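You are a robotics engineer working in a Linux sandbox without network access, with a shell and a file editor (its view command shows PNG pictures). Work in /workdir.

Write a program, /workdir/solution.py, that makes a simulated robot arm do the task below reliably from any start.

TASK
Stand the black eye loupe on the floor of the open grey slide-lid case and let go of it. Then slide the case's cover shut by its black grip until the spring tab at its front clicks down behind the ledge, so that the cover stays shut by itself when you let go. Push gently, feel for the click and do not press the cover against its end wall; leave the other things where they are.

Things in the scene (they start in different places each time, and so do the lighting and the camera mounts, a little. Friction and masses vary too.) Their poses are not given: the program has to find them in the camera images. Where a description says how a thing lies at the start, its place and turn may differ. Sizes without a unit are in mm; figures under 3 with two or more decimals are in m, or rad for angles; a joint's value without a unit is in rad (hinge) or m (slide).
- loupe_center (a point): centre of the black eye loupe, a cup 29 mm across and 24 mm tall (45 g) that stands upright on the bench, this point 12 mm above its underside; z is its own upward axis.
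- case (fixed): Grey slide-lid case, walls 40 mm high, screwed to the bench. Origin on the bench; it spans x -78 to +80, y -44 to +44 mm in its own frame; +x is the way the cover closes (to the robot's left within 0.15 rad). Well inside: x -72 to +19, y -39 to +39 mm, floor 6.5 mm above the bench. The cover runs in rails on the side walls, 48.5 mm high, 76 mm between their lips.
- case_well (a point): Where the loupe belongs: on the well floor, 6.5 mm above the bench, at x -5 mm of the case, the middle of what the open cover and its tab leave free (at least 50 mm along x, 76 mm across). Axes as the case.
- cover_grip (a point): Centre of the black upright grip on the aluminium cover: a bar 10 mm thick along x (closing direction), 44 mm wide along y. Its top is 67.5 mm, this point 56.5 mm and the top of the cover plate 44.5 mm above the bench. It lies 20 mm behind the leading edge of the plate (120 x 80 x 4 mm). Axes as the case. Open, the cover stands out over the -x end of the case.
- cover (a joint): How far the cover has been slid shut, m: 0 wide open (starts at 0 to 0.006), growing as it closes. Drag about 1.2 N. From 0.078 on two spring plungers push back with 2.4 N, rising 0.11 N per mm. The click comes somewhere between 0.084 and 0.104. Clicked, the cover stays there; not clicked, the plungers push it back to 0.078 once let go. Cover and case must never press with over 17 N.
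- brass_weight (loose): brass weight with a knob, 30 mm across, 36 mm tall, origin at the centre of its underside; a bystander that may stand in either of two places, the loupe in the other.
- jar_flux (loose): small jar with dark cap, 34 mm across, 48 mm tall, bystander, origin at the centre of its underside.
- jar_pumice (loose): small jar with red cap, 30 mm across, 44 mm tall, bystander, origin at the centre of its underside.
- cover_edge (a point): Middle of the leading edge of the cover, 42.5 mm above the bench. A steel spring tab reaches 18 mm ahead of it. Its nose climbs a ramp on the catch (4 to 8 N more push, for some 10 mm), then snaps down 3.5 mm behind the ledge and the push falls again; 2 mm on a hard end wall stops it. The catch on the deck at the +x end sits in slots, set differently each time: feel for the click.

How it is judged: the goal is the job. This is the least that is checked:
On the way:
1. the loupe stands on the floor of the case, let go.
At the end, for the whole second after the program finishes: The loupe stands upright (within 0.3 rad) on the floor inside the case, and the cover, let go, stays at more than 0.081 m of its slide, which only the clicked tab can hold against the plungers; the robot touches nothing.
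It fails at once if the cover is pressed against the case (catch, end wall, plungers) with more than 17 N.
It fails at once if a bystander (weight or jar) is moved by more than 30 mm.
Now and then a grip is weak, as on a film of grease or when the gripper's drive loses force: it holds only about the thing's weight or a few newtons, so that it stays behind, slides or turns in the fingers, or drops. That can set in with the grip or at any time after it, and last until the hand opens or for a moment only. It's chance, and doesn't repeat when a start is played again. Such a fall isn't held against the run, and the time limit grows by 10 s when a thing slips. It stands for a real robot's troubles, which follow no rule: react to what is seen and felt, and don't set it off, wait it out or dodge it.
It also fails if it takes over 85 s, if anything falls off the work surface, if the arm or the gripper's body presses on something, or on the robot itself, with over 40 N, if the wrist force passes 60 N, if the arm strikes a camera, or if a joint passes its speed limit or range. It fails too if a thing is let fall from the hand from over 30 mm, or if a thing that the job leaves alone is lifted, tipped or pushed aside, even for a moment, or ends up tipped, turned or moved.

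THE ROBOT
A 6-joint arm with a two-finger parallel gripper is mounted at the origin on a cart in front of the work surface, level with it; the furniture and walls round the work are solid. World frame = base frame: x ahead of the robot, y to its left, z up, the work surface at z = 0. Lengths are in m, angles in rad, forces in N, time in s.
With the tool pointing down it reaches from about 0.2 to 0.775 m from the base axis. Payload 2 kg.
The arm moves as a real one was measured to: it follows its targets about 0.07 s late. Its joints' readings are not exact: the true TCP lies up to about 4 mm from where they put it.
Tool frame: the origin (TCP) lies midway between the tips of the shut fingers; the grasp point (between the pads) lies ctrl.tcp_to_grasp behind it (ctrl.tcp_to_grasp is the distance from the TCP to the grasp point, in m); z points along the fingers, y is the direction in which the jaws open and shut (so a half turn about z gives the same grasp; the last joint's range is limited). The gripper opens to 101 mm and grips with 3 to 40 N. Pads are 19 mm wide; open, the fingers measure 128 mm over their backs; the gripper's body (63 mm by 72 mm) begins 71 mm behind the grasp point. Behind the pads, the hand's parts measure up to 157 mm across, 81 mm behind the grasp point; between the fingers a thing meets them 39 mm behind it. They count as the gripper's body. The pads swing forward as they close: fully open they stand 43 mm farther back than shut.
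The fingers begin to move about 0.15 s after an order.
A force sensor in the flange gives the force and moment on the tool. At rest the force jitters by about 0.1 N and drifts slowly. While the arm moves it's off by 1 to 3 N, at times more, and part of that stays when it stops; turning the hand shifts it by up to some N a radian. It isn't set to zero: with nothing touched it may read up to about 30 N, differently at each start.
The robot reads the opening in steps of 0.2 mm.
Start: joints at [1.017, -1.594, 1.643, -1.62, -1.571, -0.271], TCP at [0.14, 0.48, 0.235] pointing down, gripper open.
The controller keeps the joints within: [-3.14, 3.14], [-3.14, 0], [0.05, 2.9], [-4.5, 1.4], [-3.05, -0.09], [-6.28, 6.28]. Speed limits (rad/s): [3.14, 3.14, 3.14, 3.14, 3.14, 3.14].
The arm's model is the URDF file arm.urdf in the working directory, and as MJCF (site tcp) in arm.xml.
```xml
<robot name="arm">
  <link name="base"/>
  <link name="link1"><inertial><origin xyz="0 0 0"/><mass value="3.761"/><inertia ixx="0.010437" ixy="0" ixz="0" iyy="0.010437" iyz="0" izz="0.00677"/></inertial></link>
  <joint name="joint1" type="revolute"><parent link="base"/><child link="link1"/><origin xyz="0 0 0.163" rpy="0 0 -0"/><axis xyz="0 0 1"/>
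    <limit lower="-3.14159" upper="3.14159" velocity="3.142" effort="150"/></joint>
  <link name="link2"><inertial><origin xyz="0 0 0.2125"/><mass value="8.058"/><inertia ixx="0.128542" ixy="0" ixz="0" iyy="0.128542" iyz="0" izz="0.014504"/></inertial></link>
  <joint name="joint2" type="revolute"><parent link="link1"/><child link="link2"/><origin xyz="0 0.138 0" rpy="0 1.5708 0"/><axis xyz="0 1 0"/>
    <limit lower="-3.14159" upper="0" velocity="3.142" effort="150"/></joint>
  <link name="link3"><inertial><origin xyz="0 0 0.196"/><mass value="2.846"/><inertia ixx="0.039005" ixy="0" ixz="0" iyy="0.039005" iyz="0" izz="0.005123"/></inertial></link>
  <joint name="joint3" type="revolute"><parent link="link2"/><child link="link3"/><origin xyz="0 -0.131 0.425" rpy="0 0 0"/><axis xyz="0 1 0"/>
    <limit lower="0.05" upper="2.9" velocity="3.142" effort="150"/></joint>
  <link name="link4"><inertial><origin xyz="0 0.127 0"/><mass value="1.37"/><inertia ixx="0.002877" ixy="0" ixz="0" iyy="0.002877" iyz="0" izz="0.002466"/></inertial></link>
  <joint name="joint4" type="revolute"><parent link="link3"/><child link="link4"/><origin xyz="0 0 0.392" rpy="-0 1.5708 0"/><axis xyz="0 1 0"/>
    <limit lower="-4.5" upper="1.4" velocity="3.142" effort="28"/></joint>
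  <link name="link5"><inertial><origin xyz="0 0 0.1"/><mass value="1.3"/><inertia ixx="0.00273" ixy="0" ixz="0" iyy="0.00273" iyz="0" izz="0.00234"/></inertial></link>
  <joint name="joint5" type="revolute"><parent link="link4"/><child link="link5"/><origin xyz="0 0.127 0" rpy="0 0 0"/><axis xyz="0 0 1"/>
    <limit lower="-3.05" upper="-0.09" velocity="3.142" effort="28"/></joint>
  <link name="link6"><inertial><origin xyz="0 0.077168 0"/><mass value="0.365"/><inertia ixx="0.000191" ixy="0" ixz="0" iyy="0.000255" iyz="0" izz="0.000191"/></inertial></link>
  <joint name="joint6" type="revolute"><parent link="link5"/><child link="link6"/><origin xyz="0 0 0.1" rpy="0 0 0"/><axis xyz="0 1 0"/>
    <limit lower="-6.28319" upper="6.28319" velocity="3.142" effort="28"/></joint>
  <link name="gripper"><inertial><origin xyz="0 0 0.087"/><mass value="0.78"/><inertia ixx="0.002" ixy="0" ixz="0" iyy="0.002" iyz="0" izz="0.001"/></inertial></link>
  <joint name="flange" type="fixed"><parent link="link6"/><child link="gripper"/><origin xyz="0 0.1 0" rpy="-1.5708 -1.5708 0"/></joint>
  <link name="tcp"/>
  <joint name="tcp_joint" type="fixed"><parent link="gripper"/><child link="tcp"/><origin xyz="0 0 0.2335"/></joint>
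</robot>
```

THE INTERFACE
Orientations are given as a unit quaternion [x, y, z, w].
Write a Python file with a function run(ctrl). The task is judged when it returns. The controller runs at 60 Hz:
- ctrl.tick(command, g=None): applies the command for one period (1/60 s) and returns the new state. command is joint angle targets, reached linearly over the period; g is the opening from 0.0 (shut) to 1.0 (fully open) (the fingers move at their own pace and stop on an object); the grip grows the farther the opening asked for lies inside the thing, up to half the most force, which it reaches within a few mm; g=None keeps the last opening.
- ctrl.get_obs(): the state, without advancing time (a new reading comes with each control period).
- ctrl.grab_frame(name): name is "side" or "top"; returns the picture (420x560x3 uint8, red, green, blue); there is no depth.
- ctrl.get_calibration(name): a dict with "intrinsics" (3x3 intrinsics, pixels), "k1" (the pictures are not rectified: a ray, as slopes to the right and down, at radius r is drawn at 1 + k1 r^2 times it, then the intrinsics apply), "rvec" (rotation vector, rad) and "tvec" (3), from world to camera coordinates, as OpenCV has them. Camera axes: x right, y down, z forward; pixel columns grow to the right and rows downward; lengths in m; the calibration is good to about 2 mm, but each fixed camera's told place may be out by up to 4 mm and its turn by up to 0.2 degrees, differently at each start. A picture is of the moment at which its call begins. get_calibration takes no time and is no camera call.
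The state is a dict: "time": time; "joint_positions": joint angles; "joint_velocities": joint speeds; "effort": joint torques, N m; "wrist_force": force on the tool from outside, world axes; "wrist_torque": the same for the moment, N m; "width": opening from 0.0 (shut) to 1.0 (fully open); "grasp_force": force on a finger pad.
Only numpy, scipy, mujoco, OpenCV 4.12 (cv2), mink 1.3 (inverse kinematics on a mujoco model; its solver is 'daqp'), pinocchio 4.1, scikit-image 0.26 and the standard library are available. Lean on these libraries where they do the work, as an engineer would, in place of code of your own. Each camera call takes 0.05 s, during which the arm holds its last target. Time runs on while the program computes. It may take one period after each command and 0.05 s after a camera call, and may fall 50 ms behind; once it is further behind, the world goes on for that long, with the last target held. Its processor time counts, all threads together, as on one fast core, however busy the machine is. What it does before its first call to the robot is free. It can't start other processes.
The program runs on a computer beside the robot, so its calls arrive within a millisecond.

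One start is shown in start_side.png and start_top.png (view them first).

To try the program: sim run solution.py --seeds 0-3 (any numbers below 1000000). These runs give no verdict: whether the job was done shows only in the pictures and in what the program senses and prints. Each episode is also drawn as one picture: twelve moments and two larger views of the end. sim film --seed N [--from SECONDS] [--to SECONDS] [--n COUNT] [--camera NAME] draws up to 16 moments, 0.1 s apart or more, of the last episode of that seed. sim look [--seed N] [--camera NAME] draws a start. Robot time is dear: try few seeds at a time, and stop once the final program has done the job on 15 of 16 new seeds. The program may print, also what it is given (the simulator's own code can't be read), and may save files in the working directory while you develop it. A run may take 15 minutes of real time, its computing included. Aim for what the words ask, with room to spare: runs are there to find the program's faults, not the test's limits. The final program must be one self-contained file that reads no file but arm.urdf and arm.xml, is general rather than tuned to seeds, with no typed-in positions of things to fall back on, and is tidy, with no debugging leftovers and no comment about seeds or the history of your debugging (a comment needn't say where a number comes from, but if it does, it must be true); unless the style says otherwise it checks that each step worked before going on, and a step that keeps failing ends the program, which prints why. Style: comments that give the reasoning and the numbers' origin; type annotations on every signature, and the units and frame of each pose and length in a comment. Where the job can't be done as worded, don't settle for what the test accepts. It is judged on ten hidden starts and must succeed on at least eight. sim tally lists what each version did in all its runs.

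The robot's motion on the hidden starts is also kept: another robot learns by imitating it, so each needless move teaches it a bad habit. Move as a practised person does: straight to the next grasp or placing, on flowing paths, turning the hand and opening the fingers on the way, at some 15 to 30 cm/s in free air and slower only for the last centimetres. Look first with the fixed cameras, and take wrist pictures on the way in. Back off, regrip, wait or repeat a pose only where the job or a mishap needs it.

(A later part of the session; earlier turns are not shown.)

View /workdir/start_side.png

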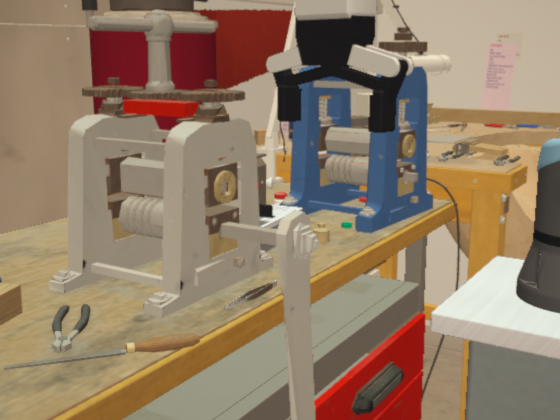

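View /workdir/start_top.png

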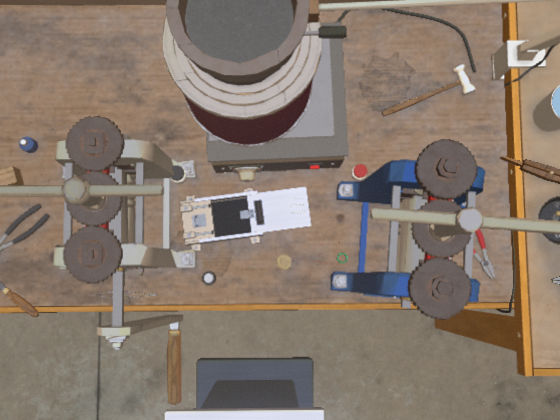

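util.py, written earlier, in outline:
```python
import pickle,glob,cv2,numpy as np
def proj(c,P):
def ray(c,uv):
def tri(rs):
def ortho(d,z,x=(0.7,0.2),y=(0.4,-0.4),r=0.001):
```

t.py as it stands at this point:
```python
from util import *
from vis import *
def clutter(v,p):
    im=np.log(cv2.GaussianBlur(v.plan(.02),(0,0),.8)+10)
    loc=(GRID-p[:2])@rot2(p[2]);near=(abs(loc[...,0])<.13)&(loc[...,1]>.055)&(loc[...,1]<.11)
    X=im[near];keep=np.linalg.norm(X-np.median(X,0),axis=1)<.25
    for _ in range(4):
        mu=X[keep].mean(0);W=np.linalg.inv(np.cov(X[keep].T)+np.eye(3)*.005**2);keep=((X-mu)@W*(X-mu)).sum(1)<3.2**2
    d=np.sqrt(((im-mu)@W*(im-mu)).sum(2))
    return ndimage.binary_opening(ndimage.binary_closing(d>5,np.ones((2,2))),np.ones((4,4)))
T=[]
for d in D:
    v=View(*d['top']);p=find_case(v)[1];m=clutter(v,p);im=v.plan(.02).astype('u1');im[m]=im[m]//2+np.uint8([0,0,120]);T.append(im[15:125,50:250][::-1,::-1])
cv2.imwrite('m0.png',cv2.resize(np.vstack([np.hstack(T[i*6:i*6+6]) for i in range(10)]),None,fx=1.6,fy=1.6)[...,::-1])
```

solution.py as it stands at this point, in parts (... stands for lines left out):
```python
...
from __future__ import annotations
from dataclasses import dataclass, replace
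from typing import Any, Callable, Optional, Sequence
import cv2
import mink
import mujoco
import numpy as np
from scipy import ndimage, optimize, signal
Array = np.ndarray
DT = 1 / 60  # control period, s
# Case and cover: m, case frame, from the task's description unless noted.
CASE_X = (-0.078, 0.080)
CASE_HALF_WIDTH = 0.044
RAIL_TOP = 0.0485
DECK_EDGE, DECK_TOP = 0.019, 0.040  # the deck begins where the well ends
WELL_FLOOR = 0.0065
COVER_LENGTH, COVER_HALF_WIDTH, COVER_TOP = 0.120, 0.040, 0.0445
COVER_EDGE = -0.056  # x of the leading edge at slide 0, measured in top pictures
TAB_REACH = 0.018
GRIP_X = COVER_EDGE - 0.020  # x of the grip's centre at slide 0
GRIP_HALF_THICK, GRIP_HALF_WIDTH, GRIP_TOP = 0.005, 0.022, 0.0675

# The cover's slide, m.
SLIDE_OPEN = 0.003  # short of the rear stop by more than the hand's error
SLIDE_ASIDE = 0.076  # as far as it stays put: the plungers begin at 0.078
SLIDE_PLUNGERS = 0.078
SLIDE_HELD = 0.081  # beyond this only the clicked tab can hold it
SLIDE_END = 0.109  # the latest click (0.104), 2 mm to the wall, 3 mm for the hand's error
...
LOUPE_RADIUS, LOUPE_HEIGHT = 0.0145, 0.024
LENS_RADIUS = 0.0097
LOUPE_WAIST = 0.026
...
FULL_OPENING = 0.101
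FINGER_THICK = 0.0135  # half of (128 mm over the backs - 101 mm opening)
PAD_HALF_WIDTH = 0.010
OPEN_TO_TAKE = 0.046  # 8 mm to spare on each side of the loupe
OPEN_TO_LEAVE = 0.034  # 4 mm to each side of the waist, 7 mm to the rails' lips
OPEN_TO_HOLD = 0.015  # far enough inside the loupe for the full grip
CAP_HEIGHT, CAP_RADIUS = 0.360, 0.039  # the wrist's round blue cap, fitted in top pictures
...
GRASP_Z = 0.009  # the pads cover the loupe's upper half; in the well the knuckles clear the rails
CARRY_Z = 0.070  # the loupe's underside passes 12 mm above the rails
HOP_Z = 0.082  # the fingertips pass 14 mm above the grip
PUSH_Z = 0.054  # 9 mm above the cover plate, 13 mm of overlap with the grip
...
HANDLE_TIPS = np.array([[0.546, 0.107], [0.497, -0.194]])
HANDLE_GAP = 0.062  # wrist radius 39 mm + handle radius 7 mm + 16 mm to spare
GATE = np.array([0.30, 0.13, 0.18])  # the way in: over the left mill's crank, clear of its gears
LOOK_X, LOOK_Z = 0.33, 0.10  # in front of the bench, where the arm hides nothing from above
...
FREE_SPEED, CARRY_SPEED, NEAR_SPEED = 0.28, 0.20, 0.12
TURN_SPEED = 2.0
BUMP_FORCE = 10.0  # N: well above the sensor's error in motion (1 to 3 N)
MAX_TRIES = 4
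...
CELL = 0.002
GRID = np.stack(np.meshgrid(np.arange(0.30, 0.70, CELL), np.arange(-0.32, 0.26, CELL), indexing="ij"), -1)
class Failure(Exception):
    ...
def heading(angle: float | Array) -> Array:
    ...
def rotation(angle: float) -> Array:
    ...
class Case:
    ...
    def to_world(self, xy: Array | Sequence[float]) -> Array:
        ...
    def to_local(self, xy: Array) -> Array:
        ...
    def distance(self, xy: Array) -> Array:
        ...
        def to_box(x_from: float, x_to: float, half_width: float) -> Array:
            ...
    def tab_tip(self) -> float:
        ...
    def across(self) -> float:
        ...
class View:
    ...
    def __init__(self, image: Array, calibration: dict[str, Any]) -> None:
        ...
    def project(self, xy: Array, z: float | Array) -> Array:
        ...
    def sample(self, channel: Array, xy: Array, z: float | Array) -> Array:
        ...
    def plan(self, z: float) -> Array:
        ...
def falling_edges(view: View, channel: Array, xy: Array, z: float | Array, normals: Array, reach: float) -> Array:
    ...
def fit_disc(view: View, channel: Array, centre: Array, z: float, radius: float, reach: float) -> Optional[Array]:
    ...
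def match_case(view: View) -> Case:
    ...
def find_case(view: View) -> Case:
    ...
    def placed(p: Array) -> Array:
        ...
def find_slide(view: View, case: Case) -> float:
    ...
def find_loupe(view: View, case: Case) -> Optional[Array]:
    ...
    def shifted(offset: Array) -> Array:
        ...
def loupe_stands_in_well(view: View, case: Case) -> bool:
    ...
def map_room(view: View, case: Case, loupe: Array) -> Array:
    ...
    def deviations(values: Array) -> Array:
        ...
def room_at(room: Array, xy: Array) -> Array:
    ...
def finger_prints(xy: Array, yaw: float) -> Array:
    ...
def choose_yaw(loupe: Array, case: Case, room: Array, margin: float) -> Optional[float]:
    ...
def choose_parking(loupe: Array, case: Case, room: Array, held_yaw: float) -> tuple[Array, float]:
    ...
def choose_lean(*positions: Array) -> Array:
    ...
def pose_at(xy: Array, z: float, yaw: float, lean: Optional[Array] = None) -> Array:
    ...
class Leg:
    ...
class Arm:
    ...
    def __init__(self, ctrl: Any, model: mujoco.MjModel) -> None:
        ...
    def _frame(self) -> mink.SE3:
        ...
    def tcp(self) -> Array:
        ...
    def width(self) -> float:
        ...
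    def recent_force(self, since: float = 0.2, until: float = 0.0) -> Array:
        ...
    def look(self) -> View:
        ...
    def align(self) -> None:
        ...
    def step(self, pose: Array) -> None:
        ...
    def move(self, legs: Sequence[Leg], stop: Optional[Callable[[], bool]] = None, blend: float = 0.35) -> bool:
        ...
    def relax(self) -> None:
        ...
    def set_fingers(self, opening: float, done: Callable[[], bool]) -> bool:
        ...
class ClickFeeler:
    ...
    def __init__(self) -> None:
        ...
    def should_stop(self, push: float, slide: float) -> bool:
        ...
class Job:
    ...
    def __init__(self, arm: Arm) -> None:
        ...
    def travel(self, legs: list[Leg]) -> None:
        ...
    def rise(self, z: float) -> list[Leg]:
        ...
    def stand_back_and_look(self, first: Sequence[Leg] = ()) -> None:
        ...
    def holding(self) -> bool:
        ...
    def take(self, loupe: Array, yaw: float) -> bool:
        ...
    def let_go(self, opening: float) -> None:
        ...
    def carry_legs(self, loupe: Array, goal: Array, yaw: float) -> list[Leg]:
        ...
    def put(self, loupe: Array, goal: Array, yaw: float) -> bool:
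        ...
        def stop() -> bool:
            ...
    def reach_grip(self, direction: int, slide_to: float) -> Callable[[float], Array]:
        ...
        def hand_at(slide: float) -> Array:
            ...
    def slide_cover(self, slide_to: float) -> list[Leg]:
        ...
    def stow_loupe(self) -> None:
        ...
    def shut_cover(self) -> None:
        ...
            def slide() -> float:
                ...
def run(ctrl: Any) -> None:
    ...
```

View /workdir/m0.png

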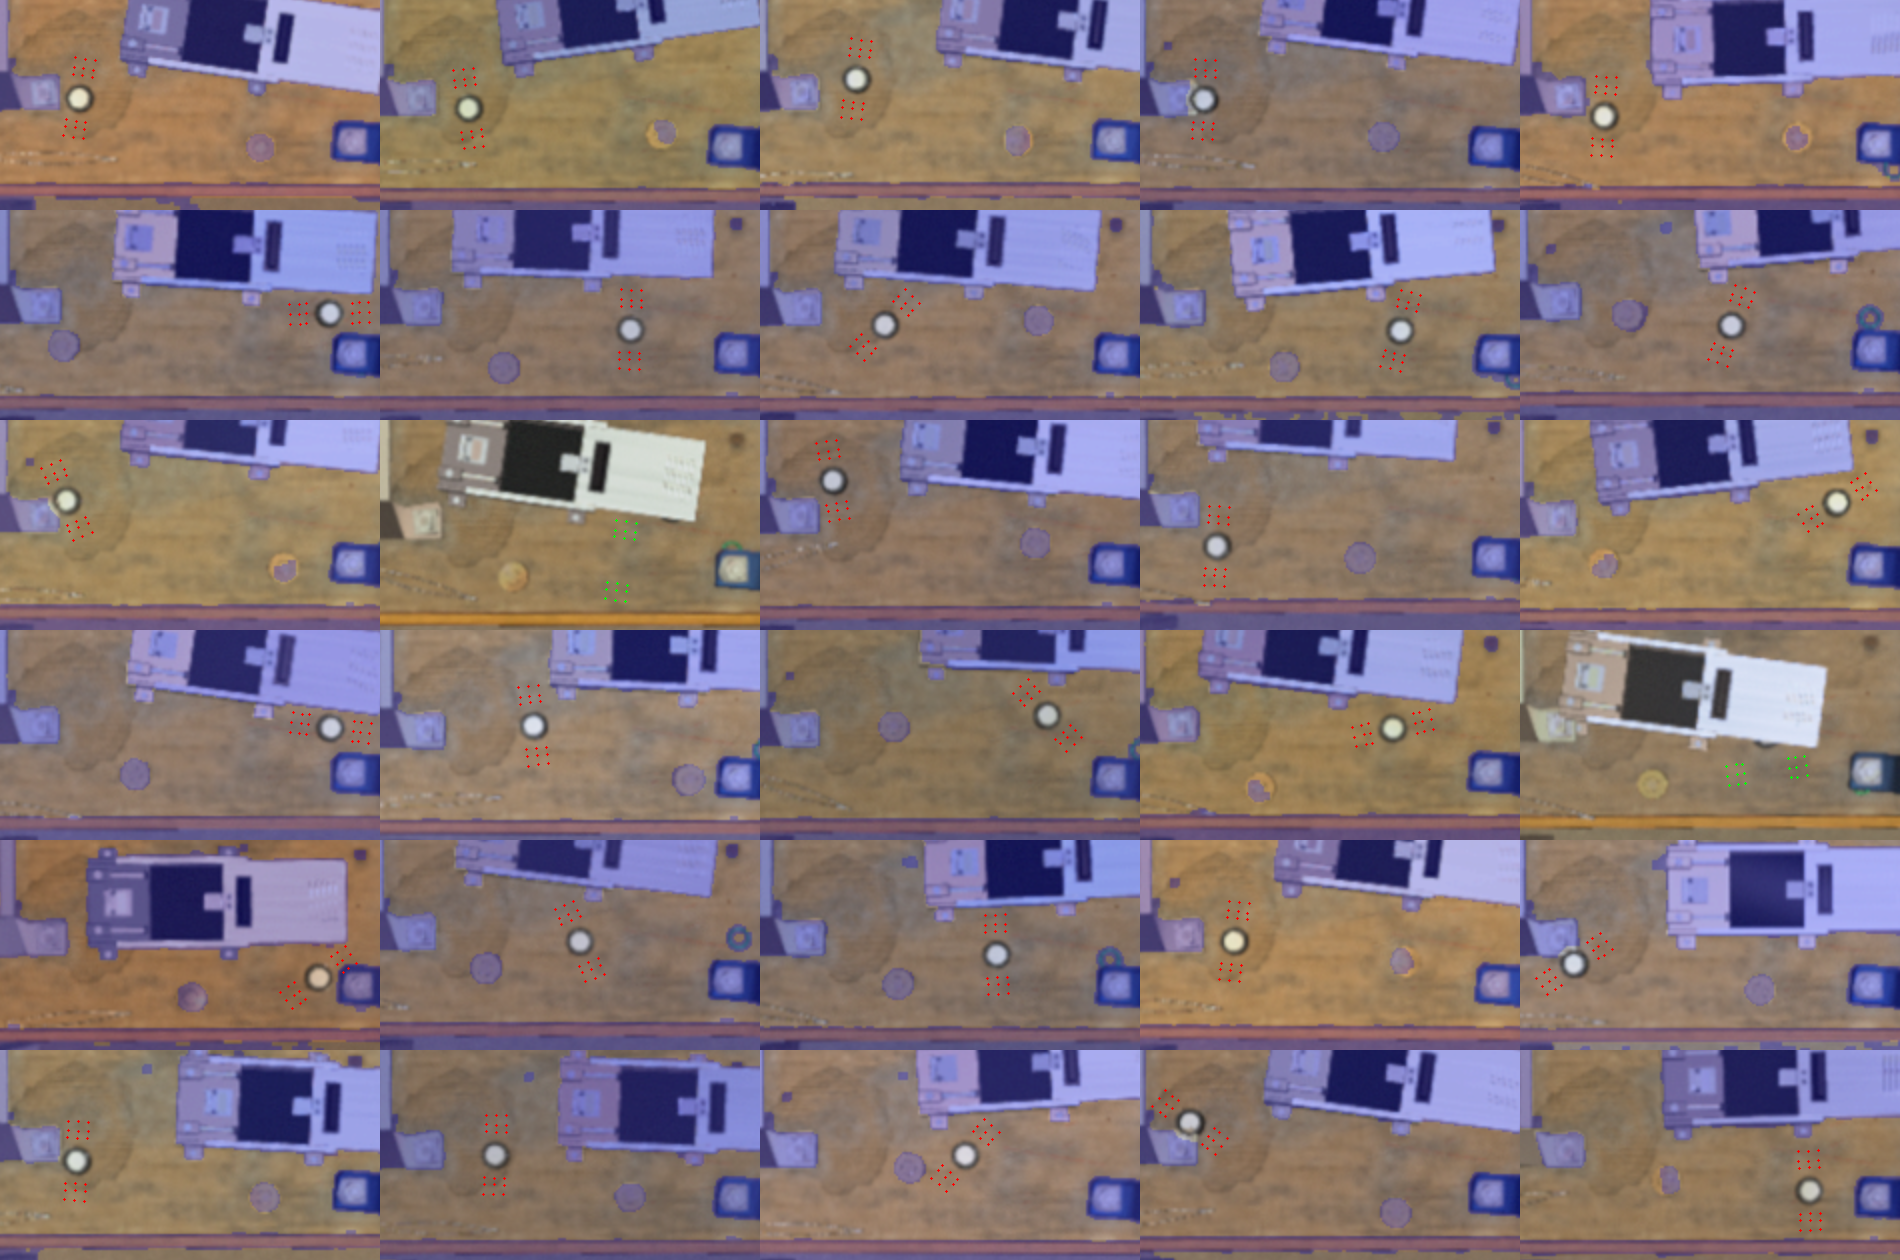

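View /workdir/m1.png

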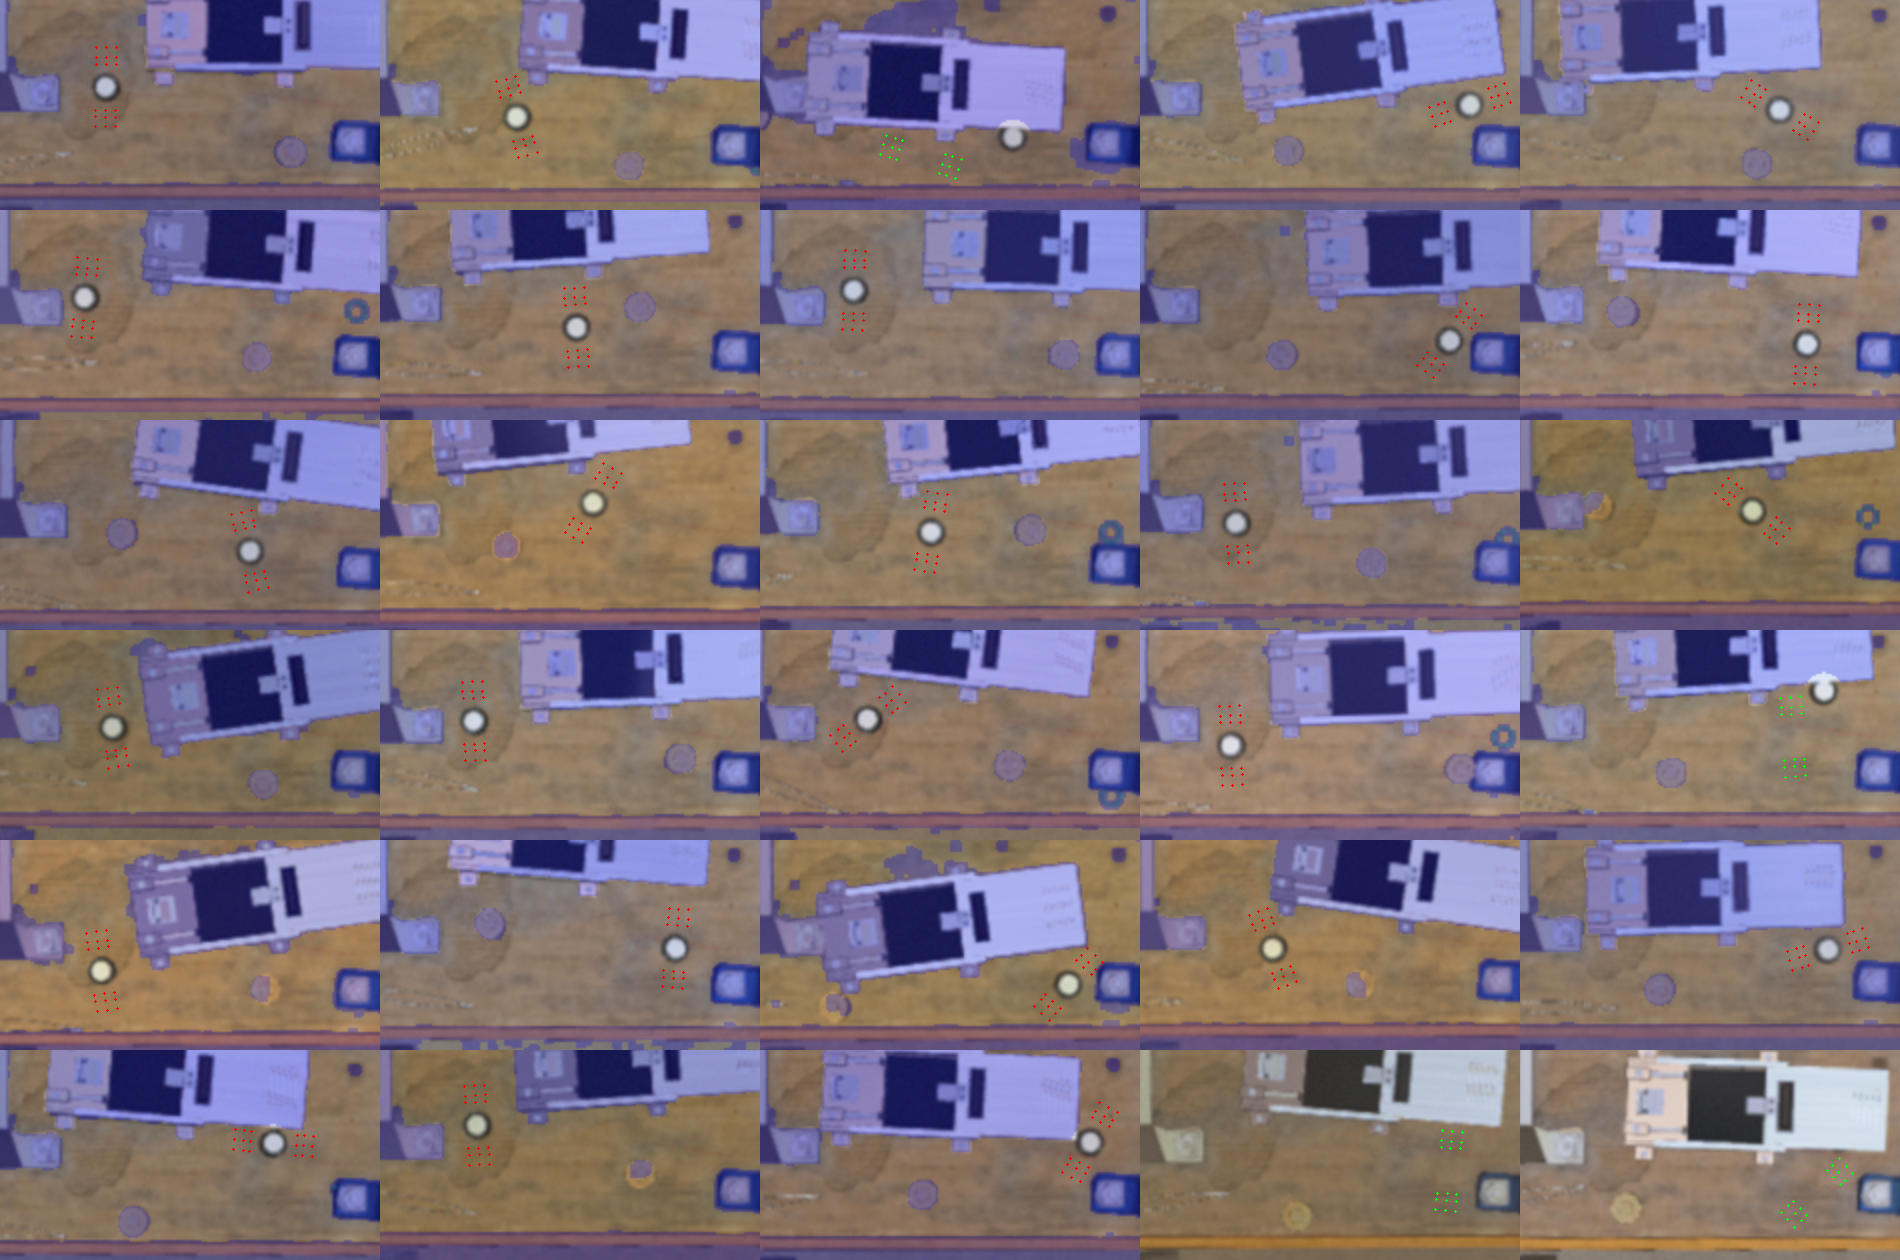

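```bash
cd /workdir; sed -i 's/^COVER_EDGE = -0.056/COVER_EDGE = -0.057/' solution.py
cat > t.py <<'E'
from util import D
from solution import *
T=[]
for k in [1,4,10,11,14,18,29,44,50,52,53,32]:
    v=View(*D[k]['top']);c=find_case(v);row=[]
    for sg,fl,th in[(.8,.005,4),(1.2,.002,4),(1.5,.002,4),(1.5,.001,3.6)]:
        colours = cv2.GaussianBlur(v.plan(0.02), (0, 0), sg)
        x, y = np.moveaxis(c.to_local(GRID), -1, 0)
        strip = colours[(abs(x) < 0.13) & (y > 0.055) & (y < 0.11)]
        wood = strip[np.linalg.norm(strip - np.median(strip, axis=0), axis=1) < 0.25]
        def dev(values):
            error = values - wood.mean(axis=0)
            return np.sqrt((error @ np.linalg.inv(np.cov(wood.T) + fl**2 * np.eye(3)) * error).sum(-1))
        for _ in range(4): wood = strip[dev(strip) < 3.2]
        m=ndimage.binary_opening(ndimage.binary_closing(dev(colours)>th,np.ones((2,2))),np.ones((4,4)))
        im=(np.exp(v.plan(.02))-10).clip(0,255).astype('u1');im[m]=im[m]//2+np.uint8([0,0,100]);row.append(im[20:95,60:230][::-1,::-1])
    T.append(np.hstack(row))
cv2.imwrite('m0.png',cv2.resize(np.vstack(T),None,fx=2,fy=2)[...,::-1])
E
python t.py
cat > tail.py <<'E'

import pickle, os
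_run=run
class Spy:
    def __init__(s,c): s.c=c;s.L=[];s.tcp_to_grasp=c.tcp_to_grasp;s.F=[];s.hook=None
    def get_obs(s): return s.c.get_obs()
    def get_calibration(s,n): return s.c.get_calibration(n)
    def grab_frame(s,n):
        f=s.c.grab_frame(n);s.F.append((s.c.get_obs()['time'],f,s.c.get_calibration(n)));return f
    def tick(s,q,g=None):
        if s.hook: g=s.hook(s,g)
        o=s.c.tick(q,g);s.L.append(np.r_[o['time'],q,o['joint_positions'],o['wrist_force'],o['width'],o['grasp_force'],g]);return o
def _wrap(cls,name,fmt):
    f=getattr(cls,name)
    def w(self,*a,**k):
        r=f(self,*a,**k);print(' ',fmt(self,a,r));return r
    setattr(cls,name,w)
_n=lambda a:np.round(np.array(a)*1e3,1).tolist()
_wrap(Arm,'align',lambda s,a,r:f"t{s.obs['time']:.1f} offset {_n(s.offset[:2])}")
_wrap(Job,'take',lambda s,a,r:f"t{s.arm.obs['time']:.1f} take {_n(a[0])} yaw {a[1]:.2f} {r} case {_n(s.case.origin)}")
_wrap(Job,'put',lambda s,a,r:f"t{s.arm.obs['time']:.1f} put {r} early {_n(s.arm.tcp[2]-a[1][2]-GRASP_Z)}")
_ss=ClickFeeler.should_stop
def _s(self,p,sl):
    r=_ss(self,p,sl)
    if r: print(f'  stop at {sl*1e3:.1f} peak {self._peak:.1f} max {max(self._pushes):.1f}',np.round(self._pushes[-8:],1))
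    return r
ClickFeeler.should_stop=_s
def run(ctrl):
    s=Spy(ctrl);s.hook=globals().get('HOOK')
    try:_run(s)
    finally:
        L=np.array(s.L);m=mujoco.MjModel.from_xml_path('arm.xml');c=mink.Configuration(m)
        def fk(q): c.update(q);return c.get_transform_frame_to_world('tcp','site').translation()
        A=np.array([fk(q) for q in L[:,1:7]]);B=np.array([fk(q) for q in L[:,7:13]]);t=L[:,0]
        pred=np.mean([np.column_stack([np.interp(t-d,t,a) for a in A.T]) for d in(.04,.06,.08)],0);e=np.linalg.norm(pred-B,axis=1)
        F=np.linalg.norm(L[:,13:16]-L[0,13:16],axis=1);r=e*1e3-F/7
        print(f'  trackerr {r.max():.1f} at {t[r.argmax()]:.1f}; Fmax {F.max():.1f} at {t[F.argmax()]:.1f}')
        os.makedirs('logs',exist_ok=True);pickle.dump(dict(L=L,A=A,B=B,F=s.F,r=r),open('logs/%d.pk'%(abs(L[0,13])*1e4),'wb'));print('  log %d'%(abs(L[0,13])*1e4))
E
cat solution.py tail.py > dev.py; sim run dev.py --seeds 0-3
```

View /workdir/m0.png

```text
seed 0: ran (15.35 s, 0.08 s of it while the program computed)
  peaks (forces smoothed over 0.04 s; joint_speed as a share of its limit): {'wrist_N': 11.91, 'joint_speed': 0.3}
  printed:
      t2.9 offset [-1.4, 1.9]
      t4.3 take [450.7, 79.5, 0.0] yaw -0.15 True case [520.6, -46.8]
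      t6.9 put True early -0.6
      stop at 95.8 peak 11.6 max 12.9 [ 7.5  7.5 -0.7  3.   4.8  5.5  5.6  5.6]
    done: the cover stays shut at 96.5 mm
      trackerr 0.7 at 12.6; Fmax 13.4 at 12.1
      log 24166
seed 1: ran (15.35 s, 0.08 s of it while the program computed)
  peaks (forces smoothed over 0.04 s; joint_speed as a share of its limit): {'wrist_N': 13.78, 'joint_speed': 0.35}
  printed:
      t2.9 offset [-6.0, 5.7]
      t4.3 take [440.5, 70.2, 0.0] yaw 0.13 True case [538.6, -40.0]
      t6.9 put True early -0.6
      stop at 94.3 peak 12.7 max 14.1 [ 9.9 10.4 11.  11.5 12.1 12.9 13.5 14.1]
    done: the cover stays shut at 93.0 mm
      trackerr 0.8 at 13.9; Fmax 13.9 at 12.6
      log 5646
seed 2: ran (16.24 s, 0.07 s of it while the program computed)
  peaks (forces smoothed over 0.04 s; joint_speed as a share of its limit): {'wrist_N': 11.82, 'joint_speed': 0.3}
  printed:
      t3.0 offset [-0.8, 3.0]
      t4.4 take [469.8, 62.5, 0.0] yaw -0.12 True case [531.8, -102.0]
      t7.1 put True early -0.4
      stop at 100.5 peak 11.2 max 11.6 [8.8 8.5 1.4 3.1 5.5 6.4 6.8 7.1]
    done: the cover stays shut at 101.3 mm
      trackerr 0.7 at 2.5; Fmax 12.6 at 12.7
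      log 1527
seed 3: ran (14.27 s, 0.07 s of it while the program computed)
  peaks (forces smoothed over 0.04 s; joint_speed as a share of its limit): {'wrist_N': 12.09, 'joint_speed': 0.32}
  printed:
      t2.9 offset [-4.3, -1.3]
      t4.3 take [432.6, 74.8, 0.0] yaw -0.06 True case [509.8, -53.7]
      t6.9 put True early -0.5
      stop at 89.2 peak 11.4 max 11.9 [ 7.9  7.6  3.1 -0.8  3.4  4.6  5.1  5.2]
    done: the cover stays shut at 89.0 mm
      trackerr 0.7 at 12.8; Fmax 12.9 at 10.8
      log 18989
seed 0 drawn, picture: /workdir/pics/film_69_0.png
seed 1 drawn, picture: /workdir/pics/film_69_1.png
seed 2 drawn, picture: /workdir/pics/film_69_2.png
seed 3 drawn, picture: /workdir/pics/film_69_3.png
4 run
```

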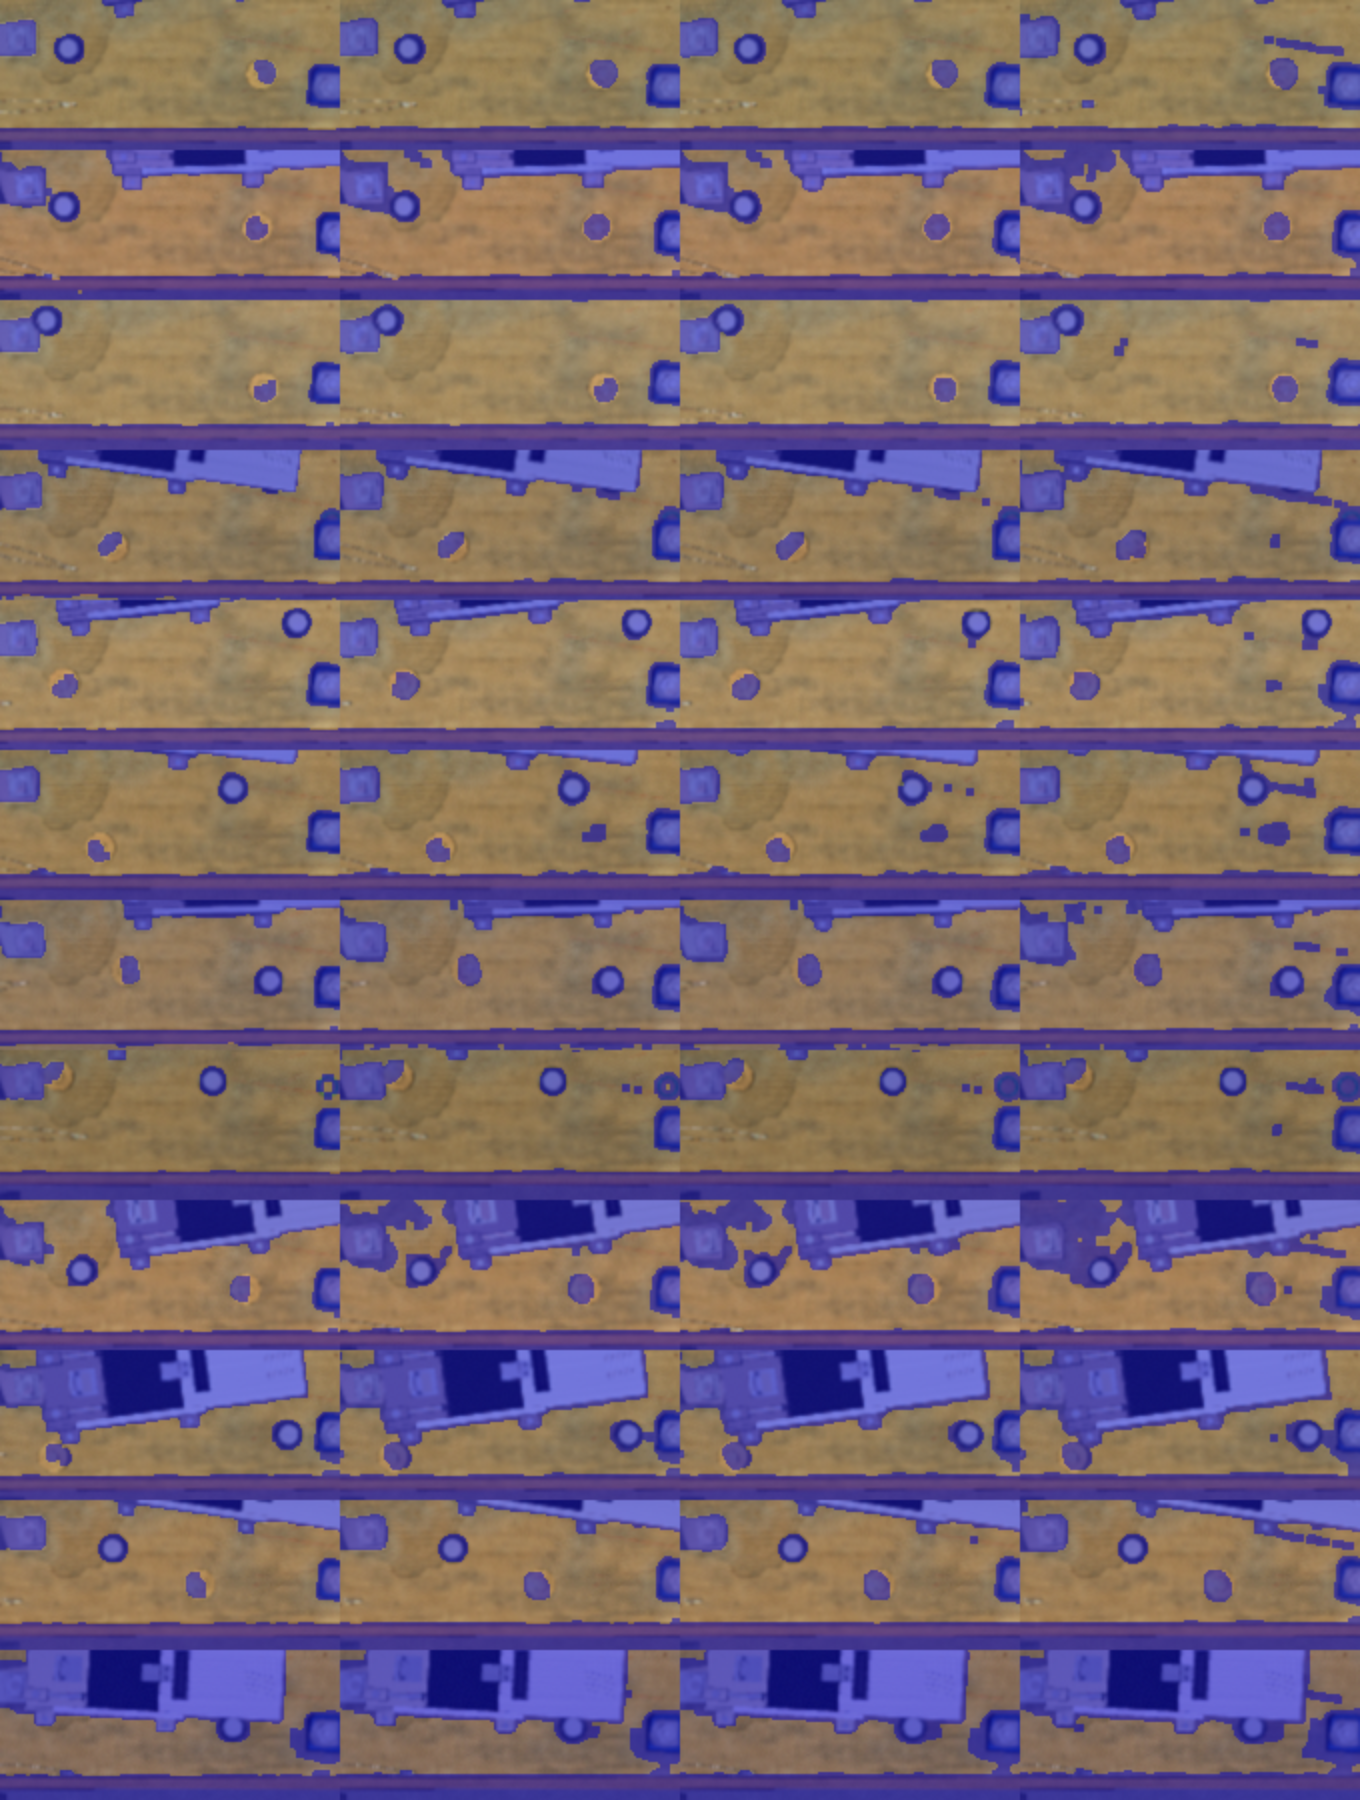

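```bash
cd /workdir; cat > tr.py <<'E'
import sys
from util import *
P=[]
for k in sys.argv[1:]:
    e=pickle.load(open(f'logs/{k}.pk','rb'));L=e['L'];B=e['B'];t=L[:,0];F=L[:,13:16]-L[0,13:16]
    i=np.where(L[:,17]>1.5)[0][-1];m=slice(i-330,i+10);d=B[i-20,:2]-B[i-300,:2];d/=np.linalg.norm(d)
    P.append((k,t[m],[-F[m,:2]@d,2*L[m,17],F[m,2]]))
plot(P,'p.png',H=380)
E
python tr.py 24166 5646 1527 18989
cat > t.py <<'E'
from util import D
from solution import *
for k,d in enumerate(D):
    v=View(*d['top']);c=find_case(v);pl=v.plan(.025);g=cv2.GaussianBlur(pl[...,1]-pl[...,2],(0,0),1)
    def sh(o):return cv2.warpAffine(g,np.c_[np.eye(2),-o[::-1]/CELL],g.shape[::-1],borderMode=cv2.BORDER_REPLICATE)
    R=heading(np.arange(16)*np.pi/8)
    s=np.min([sh(.009*r) for r in R],0)-np.sort([sh(.02*r) for r in R],0)[-4]
    i=np.unravel_index(s.argmax(),s.shape);m=np.linalg.norm(GRID-GRID[i],axis=2)>.02
    print(k,GRID[i].round(3),'%.3f %.3f'%(s[i],s[m].max()),end=' | ' if k%3<2 else '\n')
E
python t.py
```

View /workdir/p.png

```text
0 [ 0.408 -0.194] 0.122 0.119 | 1 [0.304 0.142] 0.111 0.096 | 2 [ 0.408 -0.194] 0.117 0.106
3 [ 0.412 -0.084] 0.140 0.081 | 4 [0.3   0.134] 0.093 0.083 | 5 [0.412 0.094] 0.087 0.063
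6 [0.392 0.034] 0.095 0.043 | 7 [0.302 0.138] 0.113 0.088 | 8 [0.392 0.016] 0.108 0.038
9 [0.3   0.138] 0.079 0.069 | 10 [ 0.4   -0.126] 0.084 0.074 | 11 [ 0.4   -0.196] 0.100 0.088
12 [ 0.424 -0.116] 0.136 0.078 | 13 [ 0.412 -0.062] 0.136 0.068 | 14 [ 0.588 -0.206] 0.081 0.063
15 [0.3   0.136] 0.079 0.076 | 16 [ 0.4  -0.15] 0.141 0.043 | 17 [0.452 0.026] 0.099 0.073
18 [0.3  0.14] 0.096 0.050 | 19 [0.394 0.026] 0.102 0.079 | 20 [0.3   0.134] 0.091 0.058
21 [0.306 0.142] 0.059 0.058 | 22 [0.404 0.02 ] 0.119 0.074 | 23 [ 0.588 -0.214] 0.120 0.102
24 [0.302 0.14 ] 0.110 0.102 | 25 [ 0.438 -0.214] 0.172 0.136 | 26 [ 0.436 -0.216] 0.099 0.075
27 [0.5   0.242] 0.052 0.049 | 28 [ 0.386 -0.098] 0.134 0.074 | 29 [ 0.584 -0.214] 0.110 0.074
30 [ 0.396 -0.132] 0.133 0.053 | 31 [ 0.384 -0.09 ] 0.135 0.087 | 32 [0.302 0.148] 0.106 0.093
33 [0.398 0.012] 0.076 0.073 | 34 [ 0.386 -0.078] 0.125 0.062 | 35 [ 0.398 -0.096] 0.121 0.101
36 [ 0.452 -0.1  ] 0.129 0.079 | 37 [ 0.404 -0.146] 0.114 0.094 | 38 [0.302 0.136] 0.082 0.066
39 [0.302 0.132] 0.114 0.103 | 40 [0.436 0.038] 0.110 0.060 | 41 [ 0.586 -0.21 ] 0.083 0.074
42 [ 0.438 -0.114] 0.147 0.044 | 43 [0.3   0.132] 0.099 0.080 | 44 [ 0.41  -0.198] 0.103 0.090
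45 [0.304 0.138] 0.094 0.093 | 46 [ 0.42  -0.142] 0.123 0.067 | 47 [ 0.412 -0.09 ] 0.181 0.082
48 [ 0.41  -0.162] 0.119 0.096 | 49 [0.304 0.138] 0.089 0.079 | 50 [ 0.4   -0.106] 0.116 0.090
51 [0.502 0.234] 0.108 0.103 | 52 [0.3  0.13] 0.089 0.068 | 53 [ 0.592 -0.216] 0.101 0.094
54 [0.4  0.02] 0.092 0.074 | 55 [0.378 0.026] 0.097 0.035 | 56 [ 0.41  -0.198] 0.107 0.105
57 [ 0.404 -0.004] 0.083 0.070 | 58 [0.304 0.136] 0.070 0.055 | 59 [0.3   0.136] 0.082 0.059
```

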